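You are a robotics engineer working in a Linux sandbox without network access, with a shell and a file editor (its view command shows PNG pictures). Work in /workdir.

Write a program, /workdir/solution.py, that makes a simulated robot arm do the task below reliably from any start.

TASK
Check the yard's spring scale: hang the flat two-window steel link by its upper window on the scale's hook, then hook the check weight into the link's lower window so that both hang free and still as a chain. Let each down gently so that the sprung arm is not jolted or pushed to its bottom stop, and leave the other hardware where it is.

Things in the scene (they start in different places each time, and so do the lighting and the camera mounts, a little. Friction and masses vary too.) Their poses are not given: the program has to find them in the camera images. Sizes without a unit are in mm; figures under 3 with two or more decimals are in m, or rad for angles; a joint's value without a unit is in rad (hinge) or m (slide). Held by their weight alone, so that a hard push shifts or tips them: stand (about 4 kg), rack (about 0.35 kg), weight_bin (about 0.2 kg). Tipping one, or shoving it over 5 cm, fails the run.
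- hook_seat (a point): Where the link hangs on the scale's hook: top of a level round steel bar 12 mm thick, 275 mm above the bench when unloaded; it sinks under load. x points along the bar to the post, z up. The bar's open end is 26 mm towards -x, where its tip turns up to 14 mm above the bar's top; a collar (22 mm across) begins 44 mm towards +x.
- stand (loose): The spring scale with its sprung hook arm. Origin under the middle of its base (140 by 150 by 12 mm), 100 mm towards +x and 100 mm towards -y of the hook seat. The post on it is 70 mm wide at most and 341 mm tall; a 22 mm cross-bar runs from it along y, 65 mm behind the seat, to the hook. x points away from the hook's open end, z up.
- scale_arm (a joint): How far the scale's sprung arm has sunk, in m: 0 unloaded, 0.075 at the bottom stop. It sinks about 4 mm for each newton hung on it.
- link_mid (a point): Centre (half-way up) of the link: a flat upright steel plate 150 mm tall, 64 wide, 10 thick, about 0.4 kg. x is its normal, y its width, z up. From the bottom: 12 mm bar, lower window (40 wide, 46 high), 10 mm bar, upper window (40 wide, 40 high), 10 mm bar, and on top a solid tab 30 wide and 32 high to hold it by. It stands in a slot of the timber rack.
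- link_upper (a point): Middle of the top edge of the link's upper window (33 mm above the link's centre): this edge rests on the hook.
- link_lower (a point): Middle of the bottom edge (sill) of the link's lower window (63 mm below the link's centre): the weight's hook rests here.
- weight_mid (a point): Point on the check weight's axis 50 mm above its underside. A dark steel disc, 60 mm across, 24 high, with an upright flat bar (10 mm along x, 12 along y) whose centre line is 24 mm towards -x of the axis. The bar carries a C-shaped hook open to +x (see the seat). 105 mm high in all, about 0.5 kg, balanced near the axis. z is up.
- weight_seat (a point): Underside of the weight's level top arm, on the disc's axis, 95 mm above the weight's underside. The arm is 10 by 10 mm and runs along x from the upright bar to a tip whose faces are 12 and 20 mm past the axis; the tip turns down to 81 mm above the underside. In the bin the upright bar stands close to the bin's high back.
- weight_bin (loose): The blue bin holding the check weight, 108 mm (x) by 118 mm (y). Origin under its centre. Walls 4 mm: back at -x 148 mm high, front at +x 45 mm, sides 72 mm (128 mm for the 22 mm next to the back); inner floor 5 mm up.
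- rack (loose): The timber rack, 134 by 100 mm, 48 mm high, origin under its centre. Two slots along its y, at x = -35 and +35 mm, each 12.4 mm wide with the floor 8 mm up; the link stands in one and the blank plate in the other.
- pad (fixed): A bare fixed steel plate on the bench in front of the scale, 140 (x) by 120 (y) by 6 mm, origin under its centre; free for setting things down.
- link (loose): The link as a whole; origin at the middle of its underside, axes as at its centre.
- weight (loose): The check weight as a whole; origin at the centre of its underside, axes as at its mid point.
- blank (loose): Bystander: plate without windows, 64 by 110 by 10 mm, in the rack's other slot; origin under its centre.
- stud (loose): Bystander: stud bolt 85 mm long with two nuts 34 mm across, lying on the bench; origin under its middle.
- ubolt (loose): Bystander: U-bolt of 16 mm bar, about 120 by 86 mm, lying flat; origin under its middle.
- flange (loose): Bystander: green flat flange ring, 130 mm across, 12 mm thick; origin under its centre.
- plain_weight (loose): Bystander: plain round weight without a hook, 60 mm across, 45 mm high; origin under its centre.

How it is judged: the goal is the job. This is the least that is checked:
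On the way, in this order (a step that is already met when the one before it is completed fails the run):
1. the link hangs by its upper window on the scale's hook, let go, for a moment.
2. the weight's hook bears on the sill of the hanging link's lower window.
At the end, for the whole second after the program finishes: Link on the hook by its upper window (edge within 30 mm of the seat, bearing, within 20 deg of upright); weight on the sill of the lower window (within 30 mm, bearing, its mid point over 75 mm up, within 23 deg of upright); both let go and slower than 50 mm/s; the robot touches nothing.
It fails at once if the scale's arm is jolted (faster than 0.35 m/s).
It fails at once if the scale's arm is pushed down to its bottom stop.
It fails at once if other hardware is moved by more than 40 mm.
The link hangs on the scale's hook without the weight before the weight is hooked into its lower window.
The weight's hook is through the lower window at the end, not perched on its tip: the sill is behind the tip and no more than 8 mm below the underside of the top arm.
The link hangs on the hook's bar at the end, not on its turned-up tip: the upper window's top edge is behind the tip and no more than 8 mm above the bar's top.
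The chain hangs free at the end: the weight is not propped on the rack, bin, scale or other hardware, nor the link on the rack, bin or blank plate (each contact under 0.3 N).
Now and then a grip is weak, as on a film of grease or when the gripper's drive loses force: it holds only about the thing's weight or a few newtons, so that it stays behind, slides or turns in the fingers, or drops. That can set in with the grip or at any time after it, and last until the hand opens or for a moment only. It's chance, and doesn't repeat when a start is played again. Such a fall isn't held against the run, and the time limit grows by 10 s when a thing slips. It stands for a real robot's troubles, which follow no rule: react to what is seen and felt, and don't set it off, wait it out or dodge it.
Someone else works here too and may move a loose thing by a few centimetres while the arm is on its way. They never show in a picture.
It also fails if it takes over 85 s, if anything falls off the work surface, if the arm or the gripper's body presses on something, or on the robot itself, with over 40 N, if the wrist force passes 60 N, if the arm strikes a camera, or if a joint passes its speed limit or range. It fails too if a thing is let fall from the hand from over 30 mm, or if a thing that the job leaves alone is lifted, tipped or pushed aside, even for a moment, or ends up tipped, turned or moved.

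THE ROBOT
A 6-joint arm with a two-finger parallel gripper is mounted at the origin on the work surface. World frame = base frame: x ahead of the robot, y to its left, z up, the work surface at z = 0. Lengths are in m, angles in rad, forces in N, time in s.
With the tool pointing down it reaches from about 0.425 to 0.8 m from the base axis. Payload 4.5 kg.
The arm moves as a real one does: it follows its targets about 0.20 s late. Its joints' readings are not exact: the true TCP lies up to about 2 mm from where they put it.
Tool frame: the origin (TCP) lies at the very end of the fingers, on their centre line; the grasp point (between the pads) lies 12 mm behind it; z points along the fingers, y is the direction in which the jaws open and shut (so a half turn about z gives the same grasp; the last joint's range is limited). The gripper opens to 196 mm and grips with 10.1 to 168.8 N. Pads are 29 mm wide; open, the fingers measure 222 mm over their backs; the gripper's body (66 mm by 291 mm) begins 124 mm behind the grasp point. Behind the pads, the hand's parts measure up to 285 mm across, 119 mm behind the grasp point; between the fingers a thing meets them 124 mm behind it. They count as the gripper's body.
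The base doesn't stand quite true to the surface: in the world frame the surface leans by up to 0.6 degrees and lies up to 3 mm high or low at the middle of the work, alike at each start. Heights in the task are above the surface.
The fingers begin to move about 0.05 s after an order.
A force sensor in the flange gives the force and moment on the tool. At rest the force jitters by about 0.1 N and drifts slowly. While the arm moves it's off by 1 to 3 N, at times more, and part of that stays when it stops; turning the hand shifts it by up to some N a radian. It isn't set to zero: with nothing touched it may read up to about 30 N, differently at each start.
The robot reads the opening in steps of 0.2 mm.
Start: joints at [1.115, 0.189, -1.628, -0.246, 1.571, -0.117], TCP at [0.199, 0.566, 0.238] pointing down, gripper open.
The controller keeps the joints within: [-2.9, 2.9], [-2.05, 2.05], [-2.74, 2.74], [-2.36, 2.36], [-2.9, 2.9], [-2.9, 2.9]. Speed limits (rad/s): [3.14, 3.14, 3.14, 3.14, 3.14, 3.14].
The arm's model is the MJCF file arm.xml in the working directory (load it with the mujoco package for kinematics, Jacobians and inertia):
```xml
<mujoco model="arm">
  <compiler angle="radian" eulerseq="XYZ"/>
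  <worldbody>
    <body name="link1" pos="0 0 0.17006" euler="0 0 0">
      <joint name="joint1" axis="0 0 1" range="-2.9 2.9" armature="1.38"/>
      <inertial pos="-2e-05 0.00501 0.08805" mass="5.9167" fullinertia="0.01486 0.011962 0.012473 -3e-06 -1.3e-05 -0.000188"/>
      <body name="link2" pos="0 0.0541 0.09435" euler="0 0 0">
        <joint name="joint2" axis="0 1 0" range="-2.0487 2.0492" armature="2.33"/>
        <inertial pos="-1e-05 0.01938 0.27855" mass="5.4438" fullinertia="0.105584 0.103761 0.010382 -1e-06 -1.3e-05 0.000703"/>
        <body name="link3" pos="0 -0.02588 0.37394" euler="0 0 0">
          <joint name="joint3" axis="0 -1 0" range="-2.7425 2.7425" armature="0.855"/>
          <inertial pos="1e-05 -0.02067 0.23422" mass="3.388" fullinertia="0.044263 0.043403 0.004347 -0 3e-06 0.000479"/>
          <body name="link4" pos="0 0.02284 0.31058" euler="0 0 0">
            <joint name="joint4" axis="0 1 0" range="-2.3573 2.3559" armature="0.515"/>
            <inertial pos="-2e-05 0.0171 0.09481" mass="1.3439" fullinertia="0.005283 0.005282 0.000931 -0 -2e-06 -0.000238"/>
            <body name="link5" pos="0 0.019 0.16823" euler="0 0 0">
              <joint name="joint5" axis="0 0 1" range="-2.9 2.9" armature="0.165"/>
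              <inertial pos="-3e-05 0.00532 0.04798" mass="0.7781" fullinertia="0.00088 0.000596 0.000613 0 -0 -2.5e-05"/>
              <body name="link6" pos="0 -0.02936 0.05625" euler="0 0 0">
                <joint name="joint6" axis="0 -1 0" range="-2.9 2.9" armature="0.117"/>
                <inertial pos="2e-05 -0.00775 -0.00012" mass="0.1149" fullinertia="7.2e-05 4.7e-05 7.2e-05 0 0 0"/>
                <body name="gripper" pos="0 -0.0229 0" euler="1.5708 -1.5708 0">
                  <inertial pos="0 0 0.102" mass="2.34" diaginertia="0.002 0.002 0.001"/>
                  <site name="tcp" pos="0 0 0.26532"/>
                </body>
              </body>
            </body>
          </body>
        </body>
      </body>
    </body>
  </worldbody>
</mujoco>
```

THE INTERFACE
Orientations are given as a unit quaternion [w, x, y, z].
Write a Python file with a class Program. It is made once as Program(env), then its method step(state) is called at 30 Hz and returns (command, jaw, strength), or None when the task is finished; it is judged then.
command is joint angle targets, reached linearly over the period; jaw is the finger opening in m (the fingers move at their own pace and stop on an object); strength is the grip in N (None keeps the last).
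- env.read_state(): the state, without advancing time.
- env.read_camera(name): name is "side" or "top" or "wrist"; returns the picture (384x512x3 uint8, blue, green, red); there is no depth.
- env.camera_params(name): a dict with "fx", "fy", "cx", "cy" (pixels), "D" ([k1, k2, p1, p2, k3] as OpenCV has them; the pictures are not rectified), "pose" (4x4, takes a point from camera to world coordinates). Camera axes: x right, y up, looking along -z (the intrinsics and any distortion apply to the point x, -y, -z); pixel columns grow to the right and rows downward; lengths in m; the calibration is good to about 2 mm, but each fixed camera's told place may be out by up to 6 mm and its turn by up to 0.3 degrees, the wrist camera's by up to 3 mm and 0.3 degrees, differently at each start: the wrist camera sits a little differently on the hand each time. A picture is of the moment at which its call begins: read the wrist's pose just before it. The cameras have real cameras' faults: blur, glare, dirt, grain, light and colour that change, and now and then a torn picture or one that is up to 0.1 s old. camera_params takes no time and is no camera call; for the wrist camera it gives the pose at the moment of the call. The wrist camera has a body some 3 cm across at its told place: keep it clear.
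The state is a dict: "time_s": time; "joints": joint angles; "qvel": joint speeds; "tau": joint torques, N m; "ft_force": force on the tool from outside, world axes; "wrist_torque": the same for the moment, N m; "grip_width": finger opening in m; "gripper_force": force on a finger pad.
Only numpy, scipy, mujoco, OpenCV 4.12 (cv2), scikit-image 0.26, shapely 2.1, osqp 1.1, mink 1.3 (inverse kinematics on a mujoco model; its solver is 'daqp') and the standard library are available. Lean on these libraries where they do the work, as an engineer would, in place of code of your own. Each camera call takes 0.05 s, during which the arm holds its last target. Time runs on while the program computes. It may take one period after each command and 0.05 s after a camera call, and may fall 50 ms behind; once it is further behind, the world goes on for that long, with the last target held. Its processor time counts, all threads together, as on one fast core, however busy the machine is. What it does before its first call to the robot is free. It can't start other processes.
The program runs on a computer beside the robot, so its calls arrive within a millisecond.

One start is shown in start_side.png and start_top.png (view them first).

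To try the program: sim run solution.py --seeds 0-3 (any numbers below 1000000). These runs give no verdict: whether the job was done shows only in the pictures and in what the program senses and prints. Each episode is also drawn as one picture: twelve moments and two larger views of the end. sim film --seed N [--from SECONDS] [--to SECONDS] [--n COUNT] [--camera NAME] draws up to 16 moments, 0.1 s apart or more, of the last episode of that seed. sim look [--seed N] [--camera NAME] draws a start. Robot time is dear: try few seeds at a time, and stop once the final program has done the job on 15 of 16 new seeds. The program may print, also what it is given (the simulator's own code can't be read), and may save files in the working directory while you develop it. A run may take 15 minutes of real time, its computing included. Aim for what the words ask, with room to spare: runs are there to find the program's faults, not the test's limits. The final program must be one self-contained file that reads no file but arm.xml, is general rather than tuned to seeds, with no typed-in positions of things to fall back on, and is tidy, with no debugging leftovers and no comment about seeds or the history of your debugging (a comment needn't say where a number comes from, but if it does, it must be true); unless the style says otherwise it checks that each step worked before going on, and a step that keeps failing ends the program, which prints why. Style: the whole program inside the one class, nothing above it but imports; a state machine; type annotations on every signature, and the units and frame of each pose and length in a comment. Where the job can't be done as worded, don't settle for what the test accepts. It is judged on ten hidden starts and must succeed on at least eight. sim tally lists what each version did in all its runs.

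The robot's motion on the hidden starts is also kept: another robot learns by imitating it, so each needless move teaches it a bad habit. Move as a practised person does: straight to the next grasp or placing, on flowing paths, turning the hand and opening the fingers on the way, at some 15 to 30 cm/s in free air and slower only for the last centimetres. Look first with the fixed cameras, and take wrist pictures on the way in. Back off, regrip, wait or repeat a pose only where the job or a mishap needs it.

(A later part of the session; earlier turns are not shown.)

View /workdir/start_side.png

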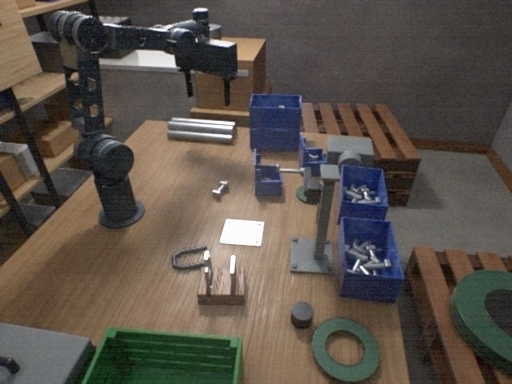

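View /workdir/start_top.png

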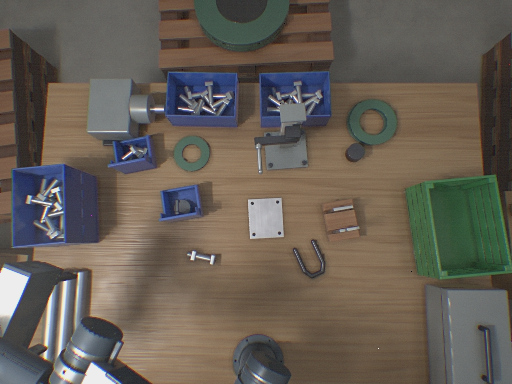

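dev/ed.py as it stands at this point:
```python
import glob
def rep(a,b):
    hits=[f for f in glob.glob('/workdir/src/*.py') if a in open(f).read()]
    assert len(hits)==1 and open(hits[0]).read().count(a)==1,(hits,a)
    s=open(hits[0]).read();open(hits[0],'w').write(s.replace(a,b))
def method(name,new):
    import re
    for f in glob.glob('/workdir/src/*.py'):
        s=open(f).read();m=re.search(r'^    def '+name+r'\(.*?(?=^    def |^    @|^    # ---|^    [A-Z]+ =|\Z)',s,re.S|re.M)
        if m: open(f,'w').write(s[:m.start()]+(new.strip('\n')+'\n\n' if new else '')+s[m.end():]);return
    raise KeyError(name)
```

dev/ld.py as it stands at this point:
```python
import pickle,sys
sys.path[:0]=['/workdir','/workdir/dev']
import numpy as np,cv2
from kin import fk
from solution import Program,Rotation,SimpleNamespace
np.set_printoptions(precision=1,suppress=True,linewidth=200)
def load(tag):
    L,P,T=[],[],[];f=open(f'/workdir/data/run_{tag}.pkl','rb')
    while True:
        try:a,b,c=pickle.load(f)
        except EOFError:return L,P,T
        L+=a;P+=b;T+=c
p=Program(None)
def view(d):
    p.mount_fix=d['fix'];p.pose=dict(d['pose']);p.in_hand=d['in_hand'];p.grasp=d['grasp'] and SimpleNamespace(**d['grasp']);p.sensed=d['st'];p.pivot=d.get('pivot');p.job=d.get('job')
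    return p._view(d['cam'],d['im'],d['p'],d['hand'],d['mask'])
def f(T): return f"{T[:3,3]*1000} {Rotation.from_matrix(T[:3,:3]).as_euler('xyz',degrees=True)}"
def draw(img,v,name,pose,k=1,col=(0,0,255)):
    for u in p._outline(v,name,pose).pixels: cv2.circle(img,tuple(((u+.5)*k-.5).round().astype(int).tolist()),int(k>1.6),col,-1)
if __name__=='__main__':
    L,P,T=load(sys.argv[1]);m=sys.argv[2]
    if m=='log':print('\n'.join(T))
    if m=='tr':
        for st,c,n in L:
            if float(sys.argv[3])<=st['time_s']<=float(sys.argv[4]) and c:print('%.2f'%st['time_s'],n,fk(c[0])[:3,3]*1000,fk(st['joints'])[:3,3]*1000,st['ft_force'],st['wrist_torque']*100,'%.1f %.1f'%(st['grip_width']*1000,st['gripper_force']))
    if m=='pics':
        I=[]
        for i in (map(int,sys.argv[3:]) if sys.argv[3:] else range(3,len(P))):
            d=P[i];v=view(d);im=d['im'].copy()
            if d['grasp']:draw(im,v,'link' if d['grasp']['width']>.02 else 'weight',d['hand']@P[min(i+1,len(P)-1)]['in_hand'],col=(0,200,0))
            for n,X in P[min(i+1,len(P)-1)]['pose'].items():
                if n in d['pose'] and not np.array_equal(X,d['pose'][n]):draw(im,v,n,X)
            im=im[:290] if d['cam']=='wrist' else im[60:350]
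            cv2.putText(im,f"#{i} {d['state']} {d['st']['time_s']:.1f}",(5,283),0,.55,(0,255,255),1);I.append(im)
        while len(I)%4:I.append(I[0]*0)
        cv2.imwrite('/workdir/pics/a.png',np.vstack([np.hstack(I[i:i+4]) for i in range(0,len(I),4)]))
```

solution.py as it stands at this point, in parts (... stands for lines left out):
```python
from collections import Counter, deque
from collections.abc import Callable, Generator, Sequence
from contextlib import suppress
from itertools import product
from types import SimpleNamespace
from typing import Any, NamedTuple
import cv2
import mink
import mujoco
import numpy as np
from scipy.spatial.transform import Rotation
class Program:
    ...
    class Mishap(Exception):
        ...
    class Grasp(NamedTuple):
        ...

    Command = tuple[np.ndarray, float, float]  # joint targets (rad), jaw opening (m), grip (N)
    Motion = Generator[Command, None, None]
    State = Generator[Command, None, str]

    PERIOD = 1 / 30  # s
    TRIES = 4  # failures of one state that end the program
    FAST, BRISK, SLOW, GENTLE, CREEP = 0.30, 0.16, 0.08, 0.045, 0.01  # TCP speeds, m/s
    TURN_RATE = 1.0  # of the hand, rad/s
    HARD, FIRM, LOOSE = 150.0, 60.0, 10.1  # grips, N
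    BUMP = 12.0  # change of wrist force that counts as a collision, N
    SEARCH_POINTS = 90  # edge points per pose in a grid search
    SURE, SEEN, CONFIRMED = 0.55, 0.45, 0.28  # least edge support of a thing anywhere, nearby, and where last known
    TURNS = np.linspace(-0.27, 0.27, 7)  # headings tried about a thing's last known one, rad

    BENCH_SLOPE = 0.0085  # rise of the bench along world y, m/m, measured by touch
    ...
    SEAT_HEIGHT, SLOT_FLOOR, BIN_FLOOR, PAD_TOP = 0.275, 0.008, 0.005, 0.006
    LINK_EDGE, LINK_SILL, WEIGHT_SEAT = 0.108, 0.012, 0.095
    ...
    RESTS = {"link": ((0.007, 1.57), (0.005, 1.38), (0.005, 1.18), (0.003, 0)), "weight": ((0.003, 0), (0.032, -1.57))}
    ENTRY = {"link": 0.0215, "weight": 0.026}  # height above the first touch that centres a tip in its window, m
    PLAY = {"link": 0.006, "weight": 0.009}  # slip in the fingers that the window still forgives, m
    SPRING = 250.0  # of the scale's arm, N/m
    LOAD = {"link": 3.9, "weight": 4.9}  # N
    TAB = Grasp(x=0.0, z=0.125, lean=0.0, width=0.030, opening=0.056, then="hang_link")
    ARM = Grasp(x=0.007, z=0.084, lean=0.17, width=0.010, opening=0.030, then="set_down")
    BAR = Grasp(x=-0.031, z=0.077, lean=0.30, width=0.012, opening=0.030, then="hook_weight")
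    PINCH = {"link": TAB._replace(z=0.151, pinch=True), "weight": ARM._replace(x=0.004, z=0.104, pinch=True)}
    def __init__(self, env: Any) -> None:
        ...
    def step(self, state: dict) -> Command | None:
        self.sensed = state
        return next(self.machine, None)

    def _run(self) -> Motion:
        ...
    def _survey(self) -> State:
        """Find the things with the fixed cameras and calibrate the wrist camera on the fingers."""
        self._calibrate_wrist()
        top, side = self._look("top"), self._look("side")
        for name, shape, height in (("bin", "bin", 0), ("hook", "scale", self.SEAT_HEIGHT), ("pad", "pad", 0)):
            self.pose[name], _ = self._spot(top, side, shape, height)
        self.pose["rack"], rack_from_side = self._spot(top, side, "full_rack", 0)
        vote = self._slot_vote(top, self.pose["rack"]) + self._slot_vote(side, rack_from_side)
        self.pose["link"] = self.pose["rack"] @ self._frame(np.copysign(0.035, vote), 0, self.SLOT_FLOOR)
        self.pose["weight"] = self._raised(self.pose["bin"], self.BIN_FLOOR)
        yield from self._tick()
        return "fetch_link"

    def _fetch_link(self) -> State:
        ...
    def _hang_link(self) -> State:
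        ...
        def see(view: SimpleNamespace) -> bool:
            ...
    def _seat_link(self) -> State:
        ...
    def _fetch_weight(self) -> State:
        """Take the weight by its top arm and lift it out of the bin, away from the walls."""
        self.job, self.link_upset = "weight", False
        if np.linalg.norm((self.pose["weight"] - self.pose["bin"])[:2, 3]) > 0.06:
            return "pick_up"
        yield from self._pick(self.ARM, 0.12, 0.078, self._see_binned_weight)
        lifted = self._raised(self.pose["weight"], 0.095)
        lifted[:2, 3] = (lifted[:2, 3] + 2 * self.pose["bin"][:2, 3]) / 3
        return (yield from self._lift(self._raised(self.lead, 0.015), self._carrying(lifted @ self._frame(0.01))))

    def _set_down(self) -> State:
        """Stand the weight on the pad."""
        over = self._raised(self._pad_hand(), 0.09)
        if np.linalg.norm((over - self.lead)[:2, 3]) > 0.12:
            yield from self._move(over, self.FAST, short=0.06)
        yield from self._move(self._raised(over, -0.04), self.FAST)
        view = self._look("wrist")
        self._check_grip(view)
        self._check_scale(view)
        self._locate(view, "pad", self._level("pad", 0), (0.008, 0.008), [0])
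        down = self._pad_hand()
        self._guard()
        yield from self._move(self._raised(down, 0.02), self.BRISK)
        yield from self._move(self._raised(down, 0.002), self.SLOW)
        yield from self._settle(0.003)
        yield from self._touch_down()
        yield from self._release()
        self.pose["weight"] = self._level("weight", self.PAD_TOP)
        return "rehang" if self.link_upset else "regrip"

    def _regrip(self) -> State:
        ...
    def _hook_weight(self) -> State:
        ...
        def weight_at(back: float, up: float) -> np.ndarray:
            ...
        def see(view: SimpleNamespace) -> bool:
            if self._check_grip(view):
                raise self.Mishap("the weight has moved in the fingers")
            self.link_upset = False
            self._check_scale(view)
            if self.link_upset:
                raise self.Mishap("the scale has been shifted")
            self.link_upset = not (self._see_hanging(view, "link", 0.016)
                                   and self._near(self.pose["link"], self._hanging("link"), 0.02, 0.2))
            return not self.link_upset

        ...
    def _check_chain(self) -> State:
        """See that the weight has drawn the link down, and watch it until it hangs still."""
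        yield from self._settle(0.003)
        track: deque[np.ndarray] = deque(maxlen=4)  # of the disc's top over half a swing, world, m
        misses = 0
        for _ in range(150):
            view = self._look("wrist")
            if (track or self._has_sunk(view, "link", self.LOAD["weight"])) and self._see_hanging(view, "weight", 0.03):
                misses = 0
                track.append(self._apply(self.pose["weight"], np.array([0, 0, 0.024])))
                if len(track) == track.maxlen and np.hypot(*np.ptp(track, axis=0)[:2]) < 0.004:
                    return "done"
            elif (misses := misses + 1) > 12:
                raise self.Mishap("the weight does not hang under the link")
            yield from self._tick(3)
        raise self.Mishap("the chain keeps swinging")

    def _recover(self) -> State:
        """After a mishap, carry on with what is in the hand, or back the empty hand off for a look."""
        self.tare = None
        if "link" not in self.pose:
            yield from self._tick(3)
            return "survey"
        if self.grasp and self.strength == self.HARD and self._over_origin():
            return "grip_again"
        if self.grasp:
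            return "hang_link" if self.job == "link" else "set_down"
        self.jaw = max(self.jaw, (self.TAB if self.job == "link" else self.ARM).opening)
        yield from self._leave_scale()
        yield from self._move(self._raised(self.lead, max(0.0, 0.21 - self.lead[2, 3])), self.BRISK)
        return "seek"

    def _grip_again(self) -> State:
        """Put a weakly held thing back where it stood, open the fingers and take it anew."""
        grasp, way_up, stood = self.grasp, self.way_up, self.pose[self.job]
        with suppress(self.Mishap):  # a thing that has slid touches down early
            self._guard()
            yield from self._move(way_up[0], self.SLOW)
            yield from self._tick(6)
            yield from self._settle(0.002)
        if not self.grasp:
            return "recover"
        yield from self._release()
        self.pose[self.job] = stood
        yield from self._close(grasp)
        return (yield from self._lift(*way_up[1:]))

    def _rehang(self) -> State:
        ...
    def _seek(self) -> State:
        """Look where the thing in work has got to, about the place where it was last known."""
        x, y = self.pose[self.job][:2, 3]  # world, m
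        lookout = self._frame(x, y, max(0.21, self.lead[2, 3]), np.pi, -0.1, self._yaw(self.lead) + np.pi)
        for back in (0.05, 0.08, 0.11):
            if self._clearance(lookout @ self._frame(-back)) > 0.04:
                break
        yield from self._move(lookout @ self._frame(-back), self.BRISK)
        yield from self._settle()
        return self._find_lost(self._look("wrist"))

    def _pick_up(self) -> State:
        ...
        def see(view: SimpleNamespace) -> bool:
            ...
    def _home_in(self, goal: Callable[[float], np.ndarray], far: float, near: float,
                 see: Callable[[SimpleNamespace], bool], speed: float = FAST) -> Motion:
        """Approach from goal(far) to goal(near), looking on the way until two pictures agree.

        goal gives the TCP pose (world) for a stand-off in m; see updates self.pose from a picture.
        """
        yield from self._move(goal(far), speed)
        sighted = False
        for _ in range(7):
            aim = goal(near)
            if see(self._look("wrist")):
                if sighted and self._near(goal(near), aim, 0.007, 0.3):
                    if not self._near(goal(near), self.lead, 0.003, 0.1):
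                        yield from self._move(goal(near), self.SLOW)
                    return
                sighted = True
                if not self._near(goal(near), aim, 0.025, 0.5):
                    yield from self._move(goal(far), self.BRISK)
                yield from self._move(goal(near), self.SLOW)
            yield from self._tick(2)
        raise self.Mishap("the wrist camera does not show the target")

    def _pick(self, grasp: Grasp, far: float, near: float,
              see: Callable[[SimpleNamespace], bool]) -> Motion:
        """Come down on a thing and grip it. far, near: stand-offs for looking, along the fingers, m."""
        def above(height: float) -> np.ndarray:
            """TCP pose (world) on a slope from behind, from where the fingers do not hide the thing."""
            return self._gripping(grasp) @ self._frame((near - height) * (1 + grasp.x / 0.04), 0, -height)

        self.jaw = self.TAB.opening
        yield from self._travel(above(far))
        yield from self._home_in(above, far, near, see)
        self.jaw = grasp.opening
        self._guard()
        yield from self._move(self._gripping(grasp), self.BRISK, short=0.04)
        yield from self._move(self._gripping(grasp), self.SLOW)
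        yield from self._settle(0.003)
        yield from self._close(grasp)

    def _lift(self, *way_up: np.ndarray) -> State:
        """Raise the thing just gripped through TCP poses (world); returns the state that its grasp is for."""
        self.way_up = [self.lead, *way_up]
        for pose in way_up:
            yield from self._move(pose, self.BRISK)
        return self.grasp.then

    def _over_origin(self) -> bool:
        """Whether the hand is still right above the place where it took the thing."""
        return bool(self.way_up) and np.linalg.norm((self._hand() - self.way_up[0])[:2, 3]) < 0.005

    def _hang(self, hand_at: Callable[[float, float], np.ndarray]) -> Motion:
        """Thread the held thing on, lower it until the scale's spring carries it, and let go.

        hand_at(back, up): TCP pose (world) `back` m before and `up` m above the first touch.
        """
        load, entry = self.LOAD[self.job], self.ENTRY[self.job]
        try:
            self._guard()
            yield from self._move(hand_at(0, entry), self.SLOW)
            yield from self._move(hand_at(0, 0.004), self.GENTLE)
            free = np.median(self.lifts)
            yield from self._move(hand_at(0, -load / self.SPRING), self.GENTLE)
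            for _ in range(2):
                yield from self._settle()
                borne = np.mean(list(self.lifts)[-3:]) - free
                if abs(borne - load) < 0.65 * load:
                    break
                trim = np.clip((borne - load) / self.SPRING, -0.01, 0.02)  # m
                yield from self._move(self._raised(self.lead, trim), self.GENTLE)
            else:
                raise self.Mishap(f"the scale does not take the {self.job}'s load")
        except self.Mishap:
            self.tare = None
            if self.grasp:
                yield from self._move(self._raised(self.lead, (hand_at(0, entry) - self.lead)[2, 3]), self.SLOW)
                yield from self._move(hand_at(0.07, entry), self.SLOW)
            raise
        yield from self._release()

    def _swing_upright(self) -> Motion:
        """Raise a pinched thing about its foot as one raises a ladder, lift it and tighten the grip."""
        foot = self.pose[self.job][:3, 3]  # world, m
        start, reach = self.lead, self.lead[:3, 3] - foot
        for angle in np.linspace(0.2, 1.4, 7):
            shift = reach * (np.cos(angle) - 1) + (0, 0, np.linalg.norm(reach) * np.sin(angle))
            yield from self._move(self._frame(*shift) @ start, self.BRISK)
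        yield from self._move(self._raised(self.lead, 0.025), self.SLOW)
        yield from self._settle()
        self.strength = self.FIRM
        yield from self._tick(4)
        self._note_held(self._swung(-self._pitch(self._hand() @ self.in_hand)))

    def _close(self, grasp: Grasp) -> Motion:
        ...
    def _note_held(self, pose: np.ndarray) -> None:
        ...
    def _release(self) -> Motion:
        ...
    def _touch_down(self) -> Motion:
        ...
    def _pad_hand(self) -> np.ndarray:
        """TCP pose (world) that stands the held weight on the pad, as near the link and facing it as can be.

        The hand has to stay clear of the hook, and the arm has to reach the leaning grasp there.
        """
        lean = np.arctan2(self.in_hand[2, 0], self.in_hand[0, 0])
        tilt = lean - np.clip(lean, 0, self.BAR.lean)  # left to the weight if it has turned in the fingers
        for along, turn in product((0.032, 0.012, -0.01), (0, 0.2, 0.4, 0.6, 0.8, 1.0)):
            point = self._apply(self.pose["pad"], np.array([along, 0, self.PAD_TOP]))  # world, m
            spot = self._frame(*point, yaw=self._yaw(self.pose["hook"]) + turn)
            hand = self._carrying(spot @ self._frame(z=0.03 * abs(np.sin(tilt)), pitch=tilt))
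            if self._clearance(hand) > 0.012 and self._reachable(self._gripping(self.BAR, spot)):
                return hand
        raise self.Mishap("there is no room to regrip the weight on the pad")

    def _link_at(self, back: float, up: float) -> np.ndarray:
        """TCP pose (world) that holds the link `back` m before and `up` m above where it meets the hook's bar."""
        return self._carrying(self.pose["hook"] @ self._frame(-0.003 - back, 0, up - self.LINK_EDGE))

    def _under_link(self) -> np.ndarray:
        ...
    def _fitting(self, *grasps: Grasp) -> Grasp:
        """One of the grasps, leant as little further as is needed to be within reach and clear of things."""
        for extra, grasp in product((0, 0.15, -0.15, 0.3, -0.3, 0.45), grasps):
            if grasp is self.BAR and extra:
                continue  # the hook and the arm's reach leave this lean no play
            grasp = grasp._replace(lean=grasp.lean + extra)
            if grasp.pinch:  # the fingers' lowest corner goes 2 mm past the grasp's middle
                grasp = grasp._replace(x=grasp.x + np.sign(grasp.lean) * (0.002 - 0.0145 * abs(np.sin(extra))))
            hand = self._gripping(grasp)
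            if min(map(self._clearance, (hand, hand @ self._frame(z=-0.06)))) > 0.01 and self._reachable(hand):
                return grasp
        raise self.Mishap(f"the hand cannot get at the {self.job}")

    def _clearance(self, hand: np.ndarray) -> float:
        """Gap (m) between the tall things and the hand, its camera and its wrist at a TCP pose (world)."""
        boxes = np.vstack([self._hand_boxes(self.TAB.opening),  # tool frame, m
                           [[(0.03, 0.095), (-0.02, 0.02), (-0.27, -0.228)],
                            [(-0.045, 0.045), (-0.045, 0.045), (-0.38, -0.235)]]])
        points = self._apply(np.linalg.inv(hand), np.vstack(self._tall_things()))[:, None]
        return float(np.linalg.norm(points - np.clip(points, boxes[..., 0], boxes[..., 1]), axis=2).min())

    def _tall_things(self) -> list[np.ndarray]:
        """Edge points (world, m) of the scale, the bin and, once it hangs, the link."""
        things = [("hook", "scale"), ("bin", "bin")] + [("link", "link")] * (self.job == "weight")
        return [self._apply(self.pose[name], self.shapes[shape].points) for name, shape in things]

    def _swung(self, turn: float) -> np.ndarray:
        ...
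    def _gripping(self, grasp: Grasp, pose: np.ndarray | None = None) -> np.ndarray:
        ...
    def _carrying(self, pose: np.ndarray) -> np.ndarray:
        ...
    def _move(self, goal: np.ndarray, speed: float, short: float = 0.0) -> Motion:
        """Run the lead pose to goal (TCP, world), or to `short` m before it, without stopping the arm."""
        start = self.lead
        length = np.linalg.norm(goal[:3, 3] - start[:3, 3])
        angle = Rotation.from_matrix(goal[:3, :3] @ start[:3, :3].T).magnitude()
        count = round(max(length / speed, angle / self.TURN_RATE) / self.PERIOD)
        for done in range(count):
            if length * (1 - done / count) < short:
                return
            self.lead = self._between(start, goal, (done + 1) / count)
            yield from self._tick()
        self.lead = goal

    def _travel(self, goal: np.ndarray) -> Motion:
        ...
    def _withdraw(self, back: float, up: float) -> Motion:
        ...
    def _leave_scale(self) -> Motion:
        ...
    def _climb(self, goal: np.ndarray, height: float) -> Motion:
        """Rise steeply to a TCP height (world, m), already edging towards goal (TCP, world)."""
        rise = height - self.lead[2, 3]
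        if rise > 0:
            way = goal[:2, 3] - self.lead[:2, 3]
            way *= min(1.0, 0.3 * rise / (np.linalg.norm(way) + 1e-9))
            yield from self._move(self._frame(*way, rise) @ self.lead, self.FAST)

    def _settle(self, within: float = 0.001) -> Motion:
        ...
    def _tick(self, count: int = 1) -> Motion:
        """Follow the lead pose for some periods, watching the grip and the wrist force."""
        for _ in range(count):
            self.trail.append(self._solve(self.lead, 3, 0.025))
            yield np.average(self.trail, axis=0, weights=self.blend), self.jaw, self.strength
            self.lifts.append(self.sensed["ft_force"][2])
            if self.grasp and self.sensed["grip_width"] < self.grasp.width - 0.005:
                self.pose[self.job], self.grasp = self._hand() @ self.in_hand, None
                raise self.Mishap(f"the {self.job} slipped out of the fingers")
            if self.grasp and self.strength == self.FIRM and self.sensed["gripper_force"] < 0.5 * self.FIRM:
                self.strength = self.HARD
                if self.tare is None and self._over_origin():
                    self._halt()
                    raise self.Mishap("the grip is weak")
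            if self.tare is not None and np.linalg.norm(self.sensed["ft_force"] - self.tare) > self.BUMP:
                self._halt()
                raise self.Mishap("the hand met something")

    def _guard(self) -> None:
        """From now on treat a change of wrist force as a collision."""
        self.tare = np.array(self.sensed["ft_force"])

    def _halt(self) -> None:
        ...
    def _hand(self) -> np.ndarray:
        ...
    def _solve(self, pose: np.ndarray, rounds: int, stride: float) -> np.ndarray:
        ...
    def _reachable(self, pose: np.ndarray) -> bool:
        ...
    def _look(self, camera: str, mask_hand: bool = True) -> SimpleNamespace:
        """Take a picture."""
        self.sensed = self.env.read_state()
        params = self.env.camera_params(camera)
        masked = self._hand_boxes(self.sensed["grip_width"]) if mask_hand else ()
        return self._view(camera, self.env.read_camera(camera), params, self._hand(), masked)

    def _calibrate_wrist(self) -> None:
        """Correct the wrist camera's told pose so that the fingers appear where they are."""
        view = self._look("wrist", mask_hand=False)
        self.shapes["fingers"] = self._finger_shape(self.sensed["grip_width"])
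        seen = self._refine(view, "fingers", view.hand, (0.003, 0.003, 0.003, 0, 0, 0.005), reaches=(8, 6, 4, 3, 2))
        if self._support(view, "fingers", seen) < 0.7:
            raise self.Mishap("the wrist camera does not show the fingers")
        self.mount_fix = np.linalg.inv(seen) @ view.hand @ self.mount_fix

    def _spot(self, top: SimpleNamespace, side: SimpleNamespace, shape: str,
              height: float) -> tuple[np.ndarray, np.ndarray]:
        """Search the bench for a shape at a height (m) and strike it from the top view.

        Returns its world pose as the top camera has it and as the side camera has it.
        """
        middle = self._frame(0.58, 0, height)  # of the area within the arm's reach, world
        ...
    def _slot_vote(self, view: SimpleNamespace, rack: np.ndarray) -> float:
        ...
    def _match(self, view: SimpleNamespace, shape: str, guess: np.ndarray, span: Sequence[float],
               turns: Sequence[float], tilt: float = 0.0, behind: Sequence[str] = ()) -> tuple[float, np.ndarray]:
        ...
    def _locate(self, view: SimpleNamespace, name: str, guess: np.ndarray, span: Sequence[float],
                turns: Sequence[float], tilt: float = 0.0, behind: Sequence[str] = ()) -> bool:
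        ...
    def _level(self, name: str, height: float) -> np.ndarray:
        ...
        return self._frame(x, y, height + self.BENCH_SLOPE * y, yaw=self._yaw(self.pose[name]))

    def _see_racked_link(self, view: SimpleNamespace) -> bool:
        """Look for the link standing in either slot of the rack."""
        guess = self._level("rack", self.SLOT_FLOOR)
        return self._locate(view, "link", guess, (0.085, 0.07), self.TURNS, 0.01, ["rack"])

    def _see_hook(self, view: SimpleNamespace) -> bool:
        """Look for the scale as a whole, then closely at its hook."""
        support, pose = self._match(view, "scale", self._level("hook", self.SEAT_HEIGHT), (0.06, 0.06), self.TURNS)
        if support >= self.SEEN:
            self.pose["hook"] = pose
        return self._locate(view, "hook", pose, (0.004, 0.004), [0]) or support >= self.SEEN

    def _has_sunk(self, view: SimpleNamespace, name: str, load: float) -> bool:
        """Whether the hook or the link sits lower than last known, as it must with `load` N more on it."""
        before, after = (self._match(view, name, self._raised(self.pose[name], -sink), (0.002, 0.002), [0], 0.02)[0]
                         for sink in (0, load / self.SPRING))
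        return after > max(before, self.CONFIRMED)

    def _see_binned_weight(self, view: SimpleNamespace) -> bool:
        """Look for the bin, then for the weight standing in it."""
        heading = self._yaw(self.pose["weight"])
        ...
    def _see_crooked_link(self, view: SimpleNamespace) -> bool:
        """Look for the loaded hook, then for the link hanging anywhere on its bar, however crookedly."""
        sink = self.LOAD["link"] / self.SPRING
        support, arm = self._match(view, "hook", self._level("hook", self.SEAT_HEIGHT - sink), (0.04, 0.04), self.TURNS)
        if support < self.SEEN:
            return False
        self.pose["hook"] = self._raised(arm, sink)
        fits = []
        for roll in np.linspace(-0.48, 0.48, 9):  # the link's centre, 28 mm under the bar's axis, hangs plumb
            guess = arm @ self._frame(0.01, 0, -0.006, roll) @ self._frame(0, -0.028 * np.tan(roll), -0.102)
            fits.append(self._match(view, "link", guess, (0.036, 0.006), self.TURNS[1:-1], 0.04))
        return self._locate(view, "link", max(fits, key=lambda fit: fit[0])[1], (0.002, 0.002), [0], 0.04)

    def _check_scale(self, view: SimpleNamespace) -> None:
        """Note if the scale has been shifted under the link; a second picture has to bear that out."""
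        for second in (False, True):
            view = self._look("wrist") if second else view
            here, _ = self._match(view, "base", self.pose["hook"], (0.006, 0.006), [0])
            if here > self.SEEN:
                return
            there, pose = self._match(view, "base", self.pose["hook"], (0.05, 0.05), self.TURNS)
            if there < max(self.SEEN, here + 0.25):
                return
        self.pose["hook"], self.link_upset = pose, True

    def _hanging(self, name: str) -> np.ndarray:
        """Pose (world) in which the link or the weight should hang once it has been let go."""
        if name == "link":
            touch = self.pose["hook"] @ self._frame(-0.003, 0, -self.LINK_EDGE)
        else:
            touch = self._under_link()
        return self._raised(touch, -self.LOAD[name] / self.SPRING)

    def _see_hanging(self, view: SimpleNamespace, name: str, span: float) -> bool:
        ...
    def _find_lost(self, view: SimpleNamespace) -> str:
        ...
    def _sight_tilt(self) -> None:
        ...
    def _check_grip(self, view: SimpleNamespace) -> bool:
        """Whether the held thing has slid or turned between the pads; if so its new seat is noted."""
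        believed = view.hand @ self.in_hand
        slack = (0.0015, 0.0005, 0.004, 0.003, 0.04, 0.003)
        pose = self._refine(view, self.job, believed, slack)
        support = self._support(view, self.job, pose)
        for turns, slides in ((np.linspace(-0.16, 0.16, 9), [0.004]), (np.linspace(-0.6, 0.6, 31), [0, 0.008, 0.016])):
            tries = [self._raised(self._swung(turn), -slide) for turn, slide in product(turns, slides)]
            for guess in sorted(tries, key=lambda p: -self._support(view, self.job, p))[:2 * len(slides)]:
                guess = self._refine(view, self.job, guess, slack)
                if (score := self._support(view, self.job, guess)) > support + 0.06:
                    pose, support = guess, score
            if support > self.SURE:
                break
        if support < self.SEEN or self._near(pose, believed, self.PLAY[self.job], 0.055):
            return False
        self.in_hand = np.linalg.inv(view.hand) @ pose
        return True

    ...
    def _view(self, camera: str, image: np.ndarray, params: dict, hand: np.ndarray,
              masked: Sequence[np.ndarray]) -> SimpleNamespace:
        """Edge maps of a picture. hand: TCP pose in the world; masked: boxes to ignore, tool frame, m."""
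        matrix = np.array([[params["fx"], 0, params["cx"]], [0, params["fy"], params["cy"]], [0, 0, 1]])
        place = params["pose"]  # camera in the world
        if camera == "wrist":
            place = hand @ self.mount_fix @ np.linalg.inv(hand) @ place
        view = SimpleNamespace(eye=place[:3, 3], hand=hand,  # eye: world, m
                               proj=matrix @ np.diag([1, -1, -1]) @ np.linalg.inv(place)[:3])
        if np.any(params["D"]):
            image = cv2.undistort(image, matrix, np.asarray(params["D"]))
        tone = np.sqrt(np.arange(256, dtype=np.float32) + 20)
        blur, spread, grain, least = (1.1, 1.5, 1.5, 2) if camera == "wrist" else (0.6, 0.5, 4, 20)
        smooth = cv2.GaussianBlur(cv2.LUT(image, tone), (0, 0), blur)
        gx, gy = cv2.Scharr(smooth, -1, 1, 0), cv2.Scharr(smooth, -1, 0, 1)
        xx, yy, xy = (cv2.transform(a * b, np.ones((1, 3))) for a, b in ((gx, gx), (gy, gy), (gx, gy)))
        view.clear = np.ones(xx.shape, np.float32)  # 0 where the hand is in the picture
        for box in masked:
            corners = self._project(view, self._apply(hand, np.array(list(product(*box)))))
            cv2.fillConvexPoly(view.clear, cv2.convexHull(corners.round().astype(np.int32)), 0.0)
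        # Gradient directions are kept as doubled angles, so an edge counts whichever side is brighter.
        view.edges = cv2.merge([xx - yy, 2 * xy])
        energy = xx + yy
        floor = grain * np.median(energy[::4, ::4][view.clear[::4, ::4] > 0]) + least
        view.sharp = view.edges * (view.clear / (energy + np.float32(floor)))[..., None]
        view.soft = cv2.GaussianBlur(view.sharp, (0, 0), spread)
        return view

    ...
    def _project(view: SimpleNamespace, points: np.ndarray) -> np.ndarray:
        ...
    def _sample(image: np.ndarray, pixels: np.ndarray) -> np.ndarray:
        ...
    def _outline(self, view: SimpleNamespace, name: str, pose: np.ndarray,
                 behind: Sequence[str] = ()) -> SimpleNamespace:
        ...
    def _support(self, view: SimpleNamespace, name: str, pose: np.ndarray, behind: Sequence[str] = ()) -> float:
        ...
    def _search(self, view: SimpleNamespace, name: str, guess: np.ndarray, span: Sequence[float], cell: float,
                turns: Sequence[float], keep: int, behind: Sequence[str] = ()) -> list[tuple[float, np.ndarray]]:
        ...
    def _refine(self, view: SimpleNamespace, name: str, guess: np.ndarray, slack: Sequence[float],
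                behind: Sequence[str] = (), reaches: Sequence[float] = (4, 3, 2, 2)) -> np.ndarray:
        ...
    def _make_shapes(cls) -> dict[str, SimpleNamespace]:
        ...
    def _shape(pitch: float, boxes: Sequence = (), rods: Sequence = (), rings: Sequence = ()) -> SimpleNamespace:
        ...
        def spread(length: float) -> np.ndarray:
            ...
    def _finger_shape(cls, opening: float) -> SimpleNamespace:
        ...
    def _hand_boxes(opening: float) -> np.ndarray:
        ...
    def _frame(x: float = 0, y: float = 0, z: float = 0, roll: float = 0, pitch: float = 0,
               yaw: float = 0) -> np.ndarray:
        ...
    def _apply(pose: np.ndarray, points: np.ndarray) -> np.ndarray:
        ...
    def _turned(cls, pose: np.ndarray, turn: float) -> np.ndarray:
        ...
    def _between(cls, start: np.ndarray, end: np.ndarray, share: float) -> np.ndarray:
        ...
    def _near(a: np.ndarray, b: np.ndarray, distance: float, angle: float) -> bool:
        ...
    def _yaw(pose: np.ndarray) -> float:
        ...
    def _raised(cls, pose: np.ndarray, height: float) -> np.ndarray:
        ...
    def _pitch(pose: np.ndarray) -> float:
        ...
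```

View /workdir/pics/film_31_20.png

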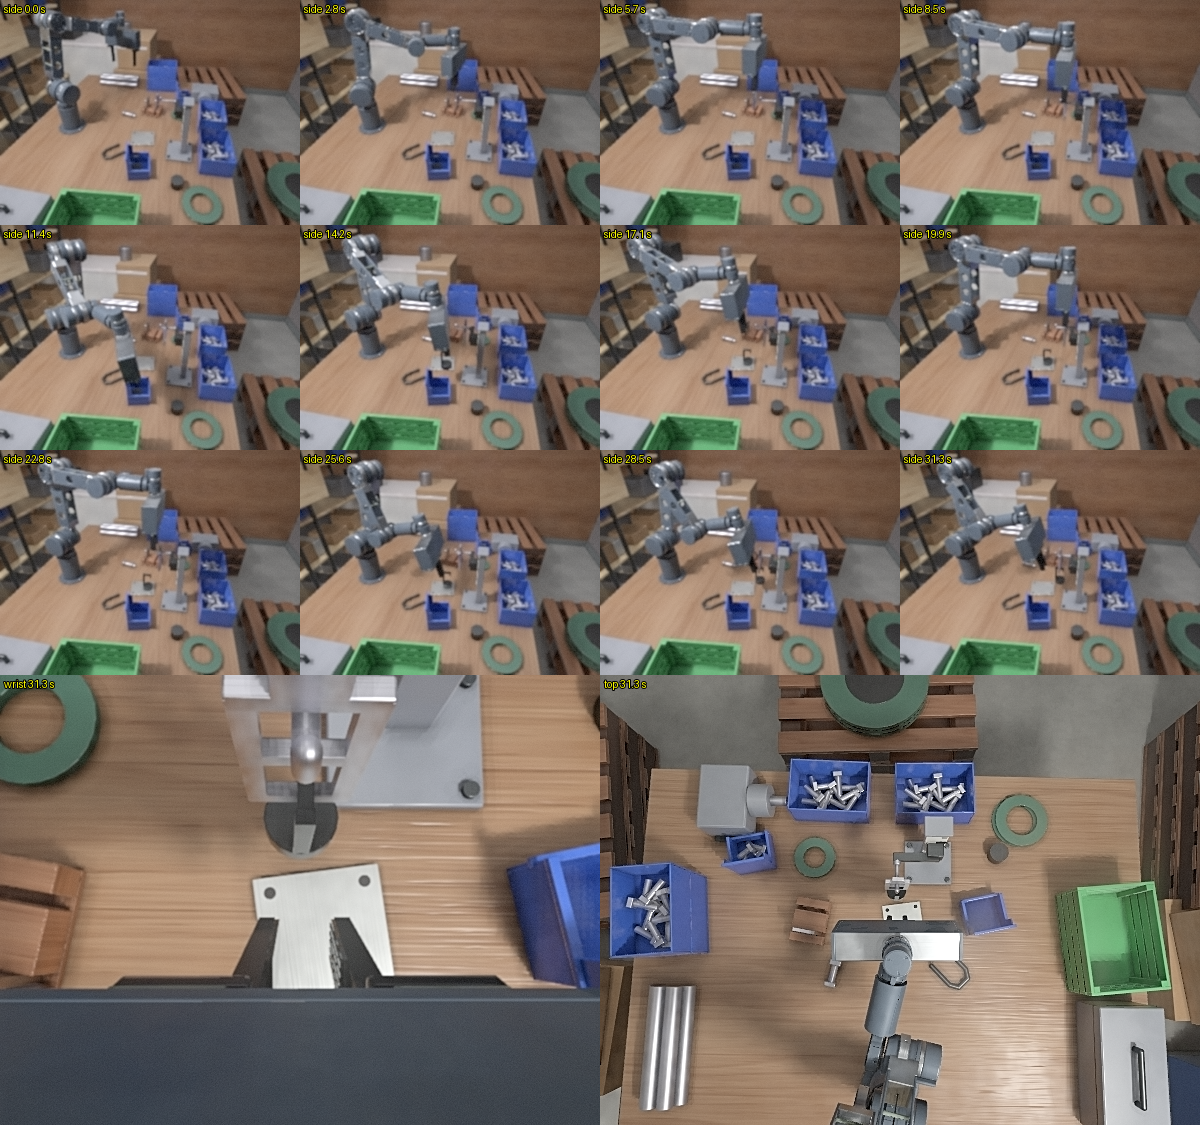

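```bash
cd /workdir/dev; python - <<'E'
from ed import *
rep("HARD, FIRM, LOOSE = 150.0, 60.0, 10.1","FIRM, LOOSE = 60.0, 10.1")
rep('''            if self.grasp and self.strength == self.FIRM and self.sensed["gripper_force"] < 0.5 * self.FIRM:
                self.strength = self.HARD
                if self.tare is None and self._over_origin():
                    self._halt()
                    raise self.Mishap("the grip is weak")
''','''            if self.grasp and self._weak_grip() and self._over_origin():
                self._halt()
                raise self.Mishap("the grip is weak")
''')
rep("if self.grasp and self.strength == self.HARD and self._over_origin():","if self.grasp and self._weak_grip() and self._over_origin():")
rep('''    def _over_origin(''','''    def _weak_grip(self) -> bool:
        """Whether the pads press with far less than the ordered force."""
        return self.sensed["gripper_force"] < 0.5 * self.strength

    def _over_origin(''')
rep('''        """From now on treat a change of wrist force as a collision."""
        self.tare = np.array(self.sensed["ft_force"])''','''        """End the lift, if any, and from now on treat a change of wrist force as a collision."""
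        self.tare, self.way_up = np.array(self.sensed["ft_force"]), []''')
rep('''            if self._check_grip(view):
                raise self.Mishap("the weight has moved in the fingers")''','''            if self._check_grip(view) or self._weak_grip():
                raise self.Mishap("the weight is not firm in the fingers")''')
rep('''            if here > self.SEEN:
                return
''','')
rep("if there < max(self.SEEN, here + 0.25):",'if there < max(self.SEEN, here + 0.2) or self._near(pose, self.pose["hook"], 0.012, 0.06):')
method('_see_hook','''
    def _see_hook(self, view: SimpleNamespace) -> bool:
        """Look for the scale as a whole, then closely at its hook."""
        whole = self._match(view, "scale", self._level("hook", self.SEAT_HEIGHT), (0.06, 0.06), self.TURNS)
        close = self._match(view, "hook", whole[1], (0.004, 0.004), [0])
        for support, pose in (close, whole):
            if support >= self.SEEN:
                self.pose["hook"] = pose
                return True
        return False
''')
method('_calibrate_wrist','''
    def _calibrate_wrist(self) -> None:
        """Correct the wrist camera's told pose so that the fingers appear where they are, if they show well."""
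        for _ in range(self.TRIES):
            view = self._look("wrist", mask_hand=False)
            self.shapes["fingers"] = self._finger_shape(self.sensed["grip_width"])
            seen = self._refine(view, "fingers", view.hand, (0.003, 0.003, 0.003, 0, 0, 0.005), (), (8, 6, 4, 3, 2))
            if self._support(view, "fingers", seen) > 0.7:
                self.mount_fix = np.linalg.inv(seen) @ view.hand @ self.mount_fix
                return
''')
rep('''        self.sensed = state
''','''        """The command for this period, or None once the job is done or given up."""
        self.sensed = state
        if state["time_s"] > self.DEADLINE:
            print("Giving up: out of time before the chain hung still.")
            return None
''')
rep("    TRIES = 4","    DEADLINE = 82.0  # s\n    TRIES = 4")
rep("        for _ in range(150):\n","        while True:\n")
rep('''        raise self.Mishap("the chain keeps swinging")
''','')
rep("FAST, BRISK, SLOW, GENTLE, CREEP = 0.30, 0.16, 0.08,","FAST, BRISK, SLOW, GENTLE, CREEP = 0.28, 0.17, 0.09,")
rep('''        yield from self._move(self._gripping(grasp), self.BRISK, short=0.04)
''','')
rep('''                yield from self._move(goal(near), self.SLOW)
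            yield from self._tick(2)
''','''                yield from self._move(goal(near), self.SLOW)
            else:
                yield from self._tick(2)
''')
rep('''        lookout = self._frame(x, y, max(0.21, self.lead[2, 3]), np.pi, -0.1, self._yaw(self.lead) + np.pi)
        for back in (0.05, 0.08, 0.11):''','''        heading = self._yaw(self.lead @ self._frame(roll=np.pi))
        lookout = self._frame(x, y, max(0.21, self.lead[2, 3]), np.pi, -0.1, heading)  # TCP, world
        for back in (0.05, 0.08, 0.11):  # along the tool's -x, m''')
rep('''        for along, turn in product((0.032, 0.012, -0.01), (0, 0.2, 0.4, 0.6, 0.8, 1.0)):
''','''        for along, turn in product((0.032, 0.012, -0.01), (0, 0.2, 0.4, 0.6, 0.8, -0.8, 1.0, -1.0, -1.2)):
''')
rep('''        points = self._apply(np.linalg.inv(hand), np.vstack(self._tall_things()))[:, None]
''','''        tall = [("hook", "scale"), ("bin", "bin")] + ([("link", "link")] if self.job == "weight" else [])
        points = np.vstack([self._apply(np.linalg.inv(hand) @ self.pose[name], self.shapes[shape].points)
                            for name, shape in tall])[:, None]  # tool frame, m
''')
method('_tall_things','')
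rep("self._frame(-0.003 - back, 0","self._frame(self.HANG_AT - back, 0");rep("self._frame(-0.003, 0, -self.LINK_EDGE)","self._frame(self.HANG_AT, 0, -self.LINK_EDGE)")
rep("    ENTRY =","    HANG_AT = -0.003  # the link's place on the bar, hook frame x, m\n    ENTRY =")
rep('''self.pose["weight"], 0.095)
''','''self.pose["weight"], 0.095)  # the weight clear of the bin's sides, world
''')
rep("self._pad_hand(), 0.09)\n","self._pad_hand(), 0.09)  # TCP, world\n");rep("down = self._pad_hand()\n","down = self._pad_hand()  # TCP, world\n")
rep("self.way_up, self.pose[self.job]\n","self.way_up, self.pose[self.job]  # poses: world\n")
rep("self.LOAD[self.job], self.ENTRY[self.job]\n","self.LOAD[self.job], self.ENTRY[self.job]  # N; m along world z\n")
rep("free = np.median(self.lifts)\n","free = np.median(self.lifts)  # upward force before the touch, N\n")
rep("        free = []\n","        free = []  # upward forces before the touch, N\n")
rep("self.lead[:3, 3] - foot\n","self.lead[:3, 3] - foot  # world, m\n")
rep("            aim = goal(near)\n","            aim = goal(near)  # TCP, world, as believed before this picture\n")
rep("            hand = self._gripping(grasp)\n","            hand = self._gripping(grasp)  # TCP, world\n")
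rep('''["hook"]) + turn)
''','''["hook"]) + turn)  # the weight, world
''')
rep("way = goal[:2, 3] - self.lead[:2, 3]\n","way = goal[:2, 3] - self.lead[:2, 3]  # world, m\n")
rep('''sink = self.LOAD["link"] / self.SPRING
''','''sink = self.LOAD["link"] / self.SPRING  # along world z, m
''')
rep("start[:3, 3])\n        angle","start[:3, 3])  # m\n        angle")
rep('''self._level("rack", self.SLOT_FLOOR)
''','''self._level("rack", self.SLOT_FLOOR)  # midway between the slots, world
''')
rep("        believed = view.hand @ self.in_hand\n        slack = (0.0015, 0.0005, 0.004, 0.003, 0.04, 0.003)\n","        believed = view.hand @ self.in_hand  # world\n        slack = (0.0015, 0.0005, 0.004, 0.003, 0.04, 0.003)  # the thing's frame, m and rad\n")
rep("        blur, spread, grain, least =","        # Smoothing of the picture and of the search map (pixels); relative and absolute floor of an edge's energy.\n        blur, spread, grain, least =")
E
cd ..; cat src/*.py > solution.py; awk 'length>120{print FNR}' solution.py; python - <<'E'
import sys;sys.path.insert(0,'dev')
from ld import *
import time
P=load('21')[1];d=[x for x in P if x['state']=='set_down'][0];view(d);p._halt();rng=np.random.default_rng(0);bad=0;T=[];Y=[]
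for k in range(300):
    hx=rng.uniform(.565,.66);p.pose['hook']=p._frame(hx,rng.uniform(-.06,.07),.275,yaw=rng.uniform(-.26,.26));p.pose['link']=p._hanging('link');p.pose['pad']=p._frame(rng.uniform(.465,.495),rng.uniform(-.04,.04),0,yaw=rng.uniform(-.15,.15))
    t=time.time()
    try:h=p._pad_hand();Y.append(round(p._yaw(h@p.in_hand)-p._yaw(p.pose['hook']),1))
    except p.Mishap:bad+=1;print(f(p.pose['hook']),f(p.pose['pad']))
    T.append(time.time()-t)
import collections;print(bad,max(T),collections.Counter(Y))
E
sim run solution.py --seeds 100-103
```

```text
0 0.008846282958984375 Counter({0.0: 252, 0.2: 25, 0.4: 18, 0.6: 4, -0.8: 1})
seed 100: ran (22.39 s, 0.47 s of it while the program computed)
  peaks (forces smoothed over 0.04 s; joint_speed as a share of its limit): {'wrist_N': 9.04, 'joint_speed': 0.3}
  printed:
    The link and the weight hang still on the scale.
seed 101: ran (22.76 s, 0.51 s of it while the program computed)
  peaks (forces smoothed over 0.04 s; joint_speed as a share of its limit): {'wrist_N': 6.18, 'joint_speed': 0.31}
  printed:
    The link and the weight hang still on the scale.
seed 102: ran (35.79 s, 0.92 s of it while the program computed)
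  peaks (forces smoothed over 0.04 s; joint_speed as a share of its limit): {'wrist_N': 6.51, 'joint_speed': 0.55}; upsets: ['stand was moved 26 mm at 15.9 s']
  printed:
    hook_weight: the scale has been shifted.
    The link and the weight hang still on the scale.
seed 103: ran (24.82 s, 0.49 s of it while the program computed)
  peaks (forces smoothed over 0.04 s; joint_speed as a share of its limit): {'wrist_N': 6.23, 'joint_speed': 0.39}; upsets: ['stand was moved 18 mm at 5.1 s']
  printed:
    The link and the weight hang still on the scale.
seed 100 drawn, picture: /workdir/pics/film_37_100.png
seed 101 drawn, picture: /workdir/pics/film_37_101.png
seed 102 drawn, picture: /workdir/pics/film_37_102.png
seed 103 drawn, picture: /workdir/pics/film_37_103.png
4 run
```

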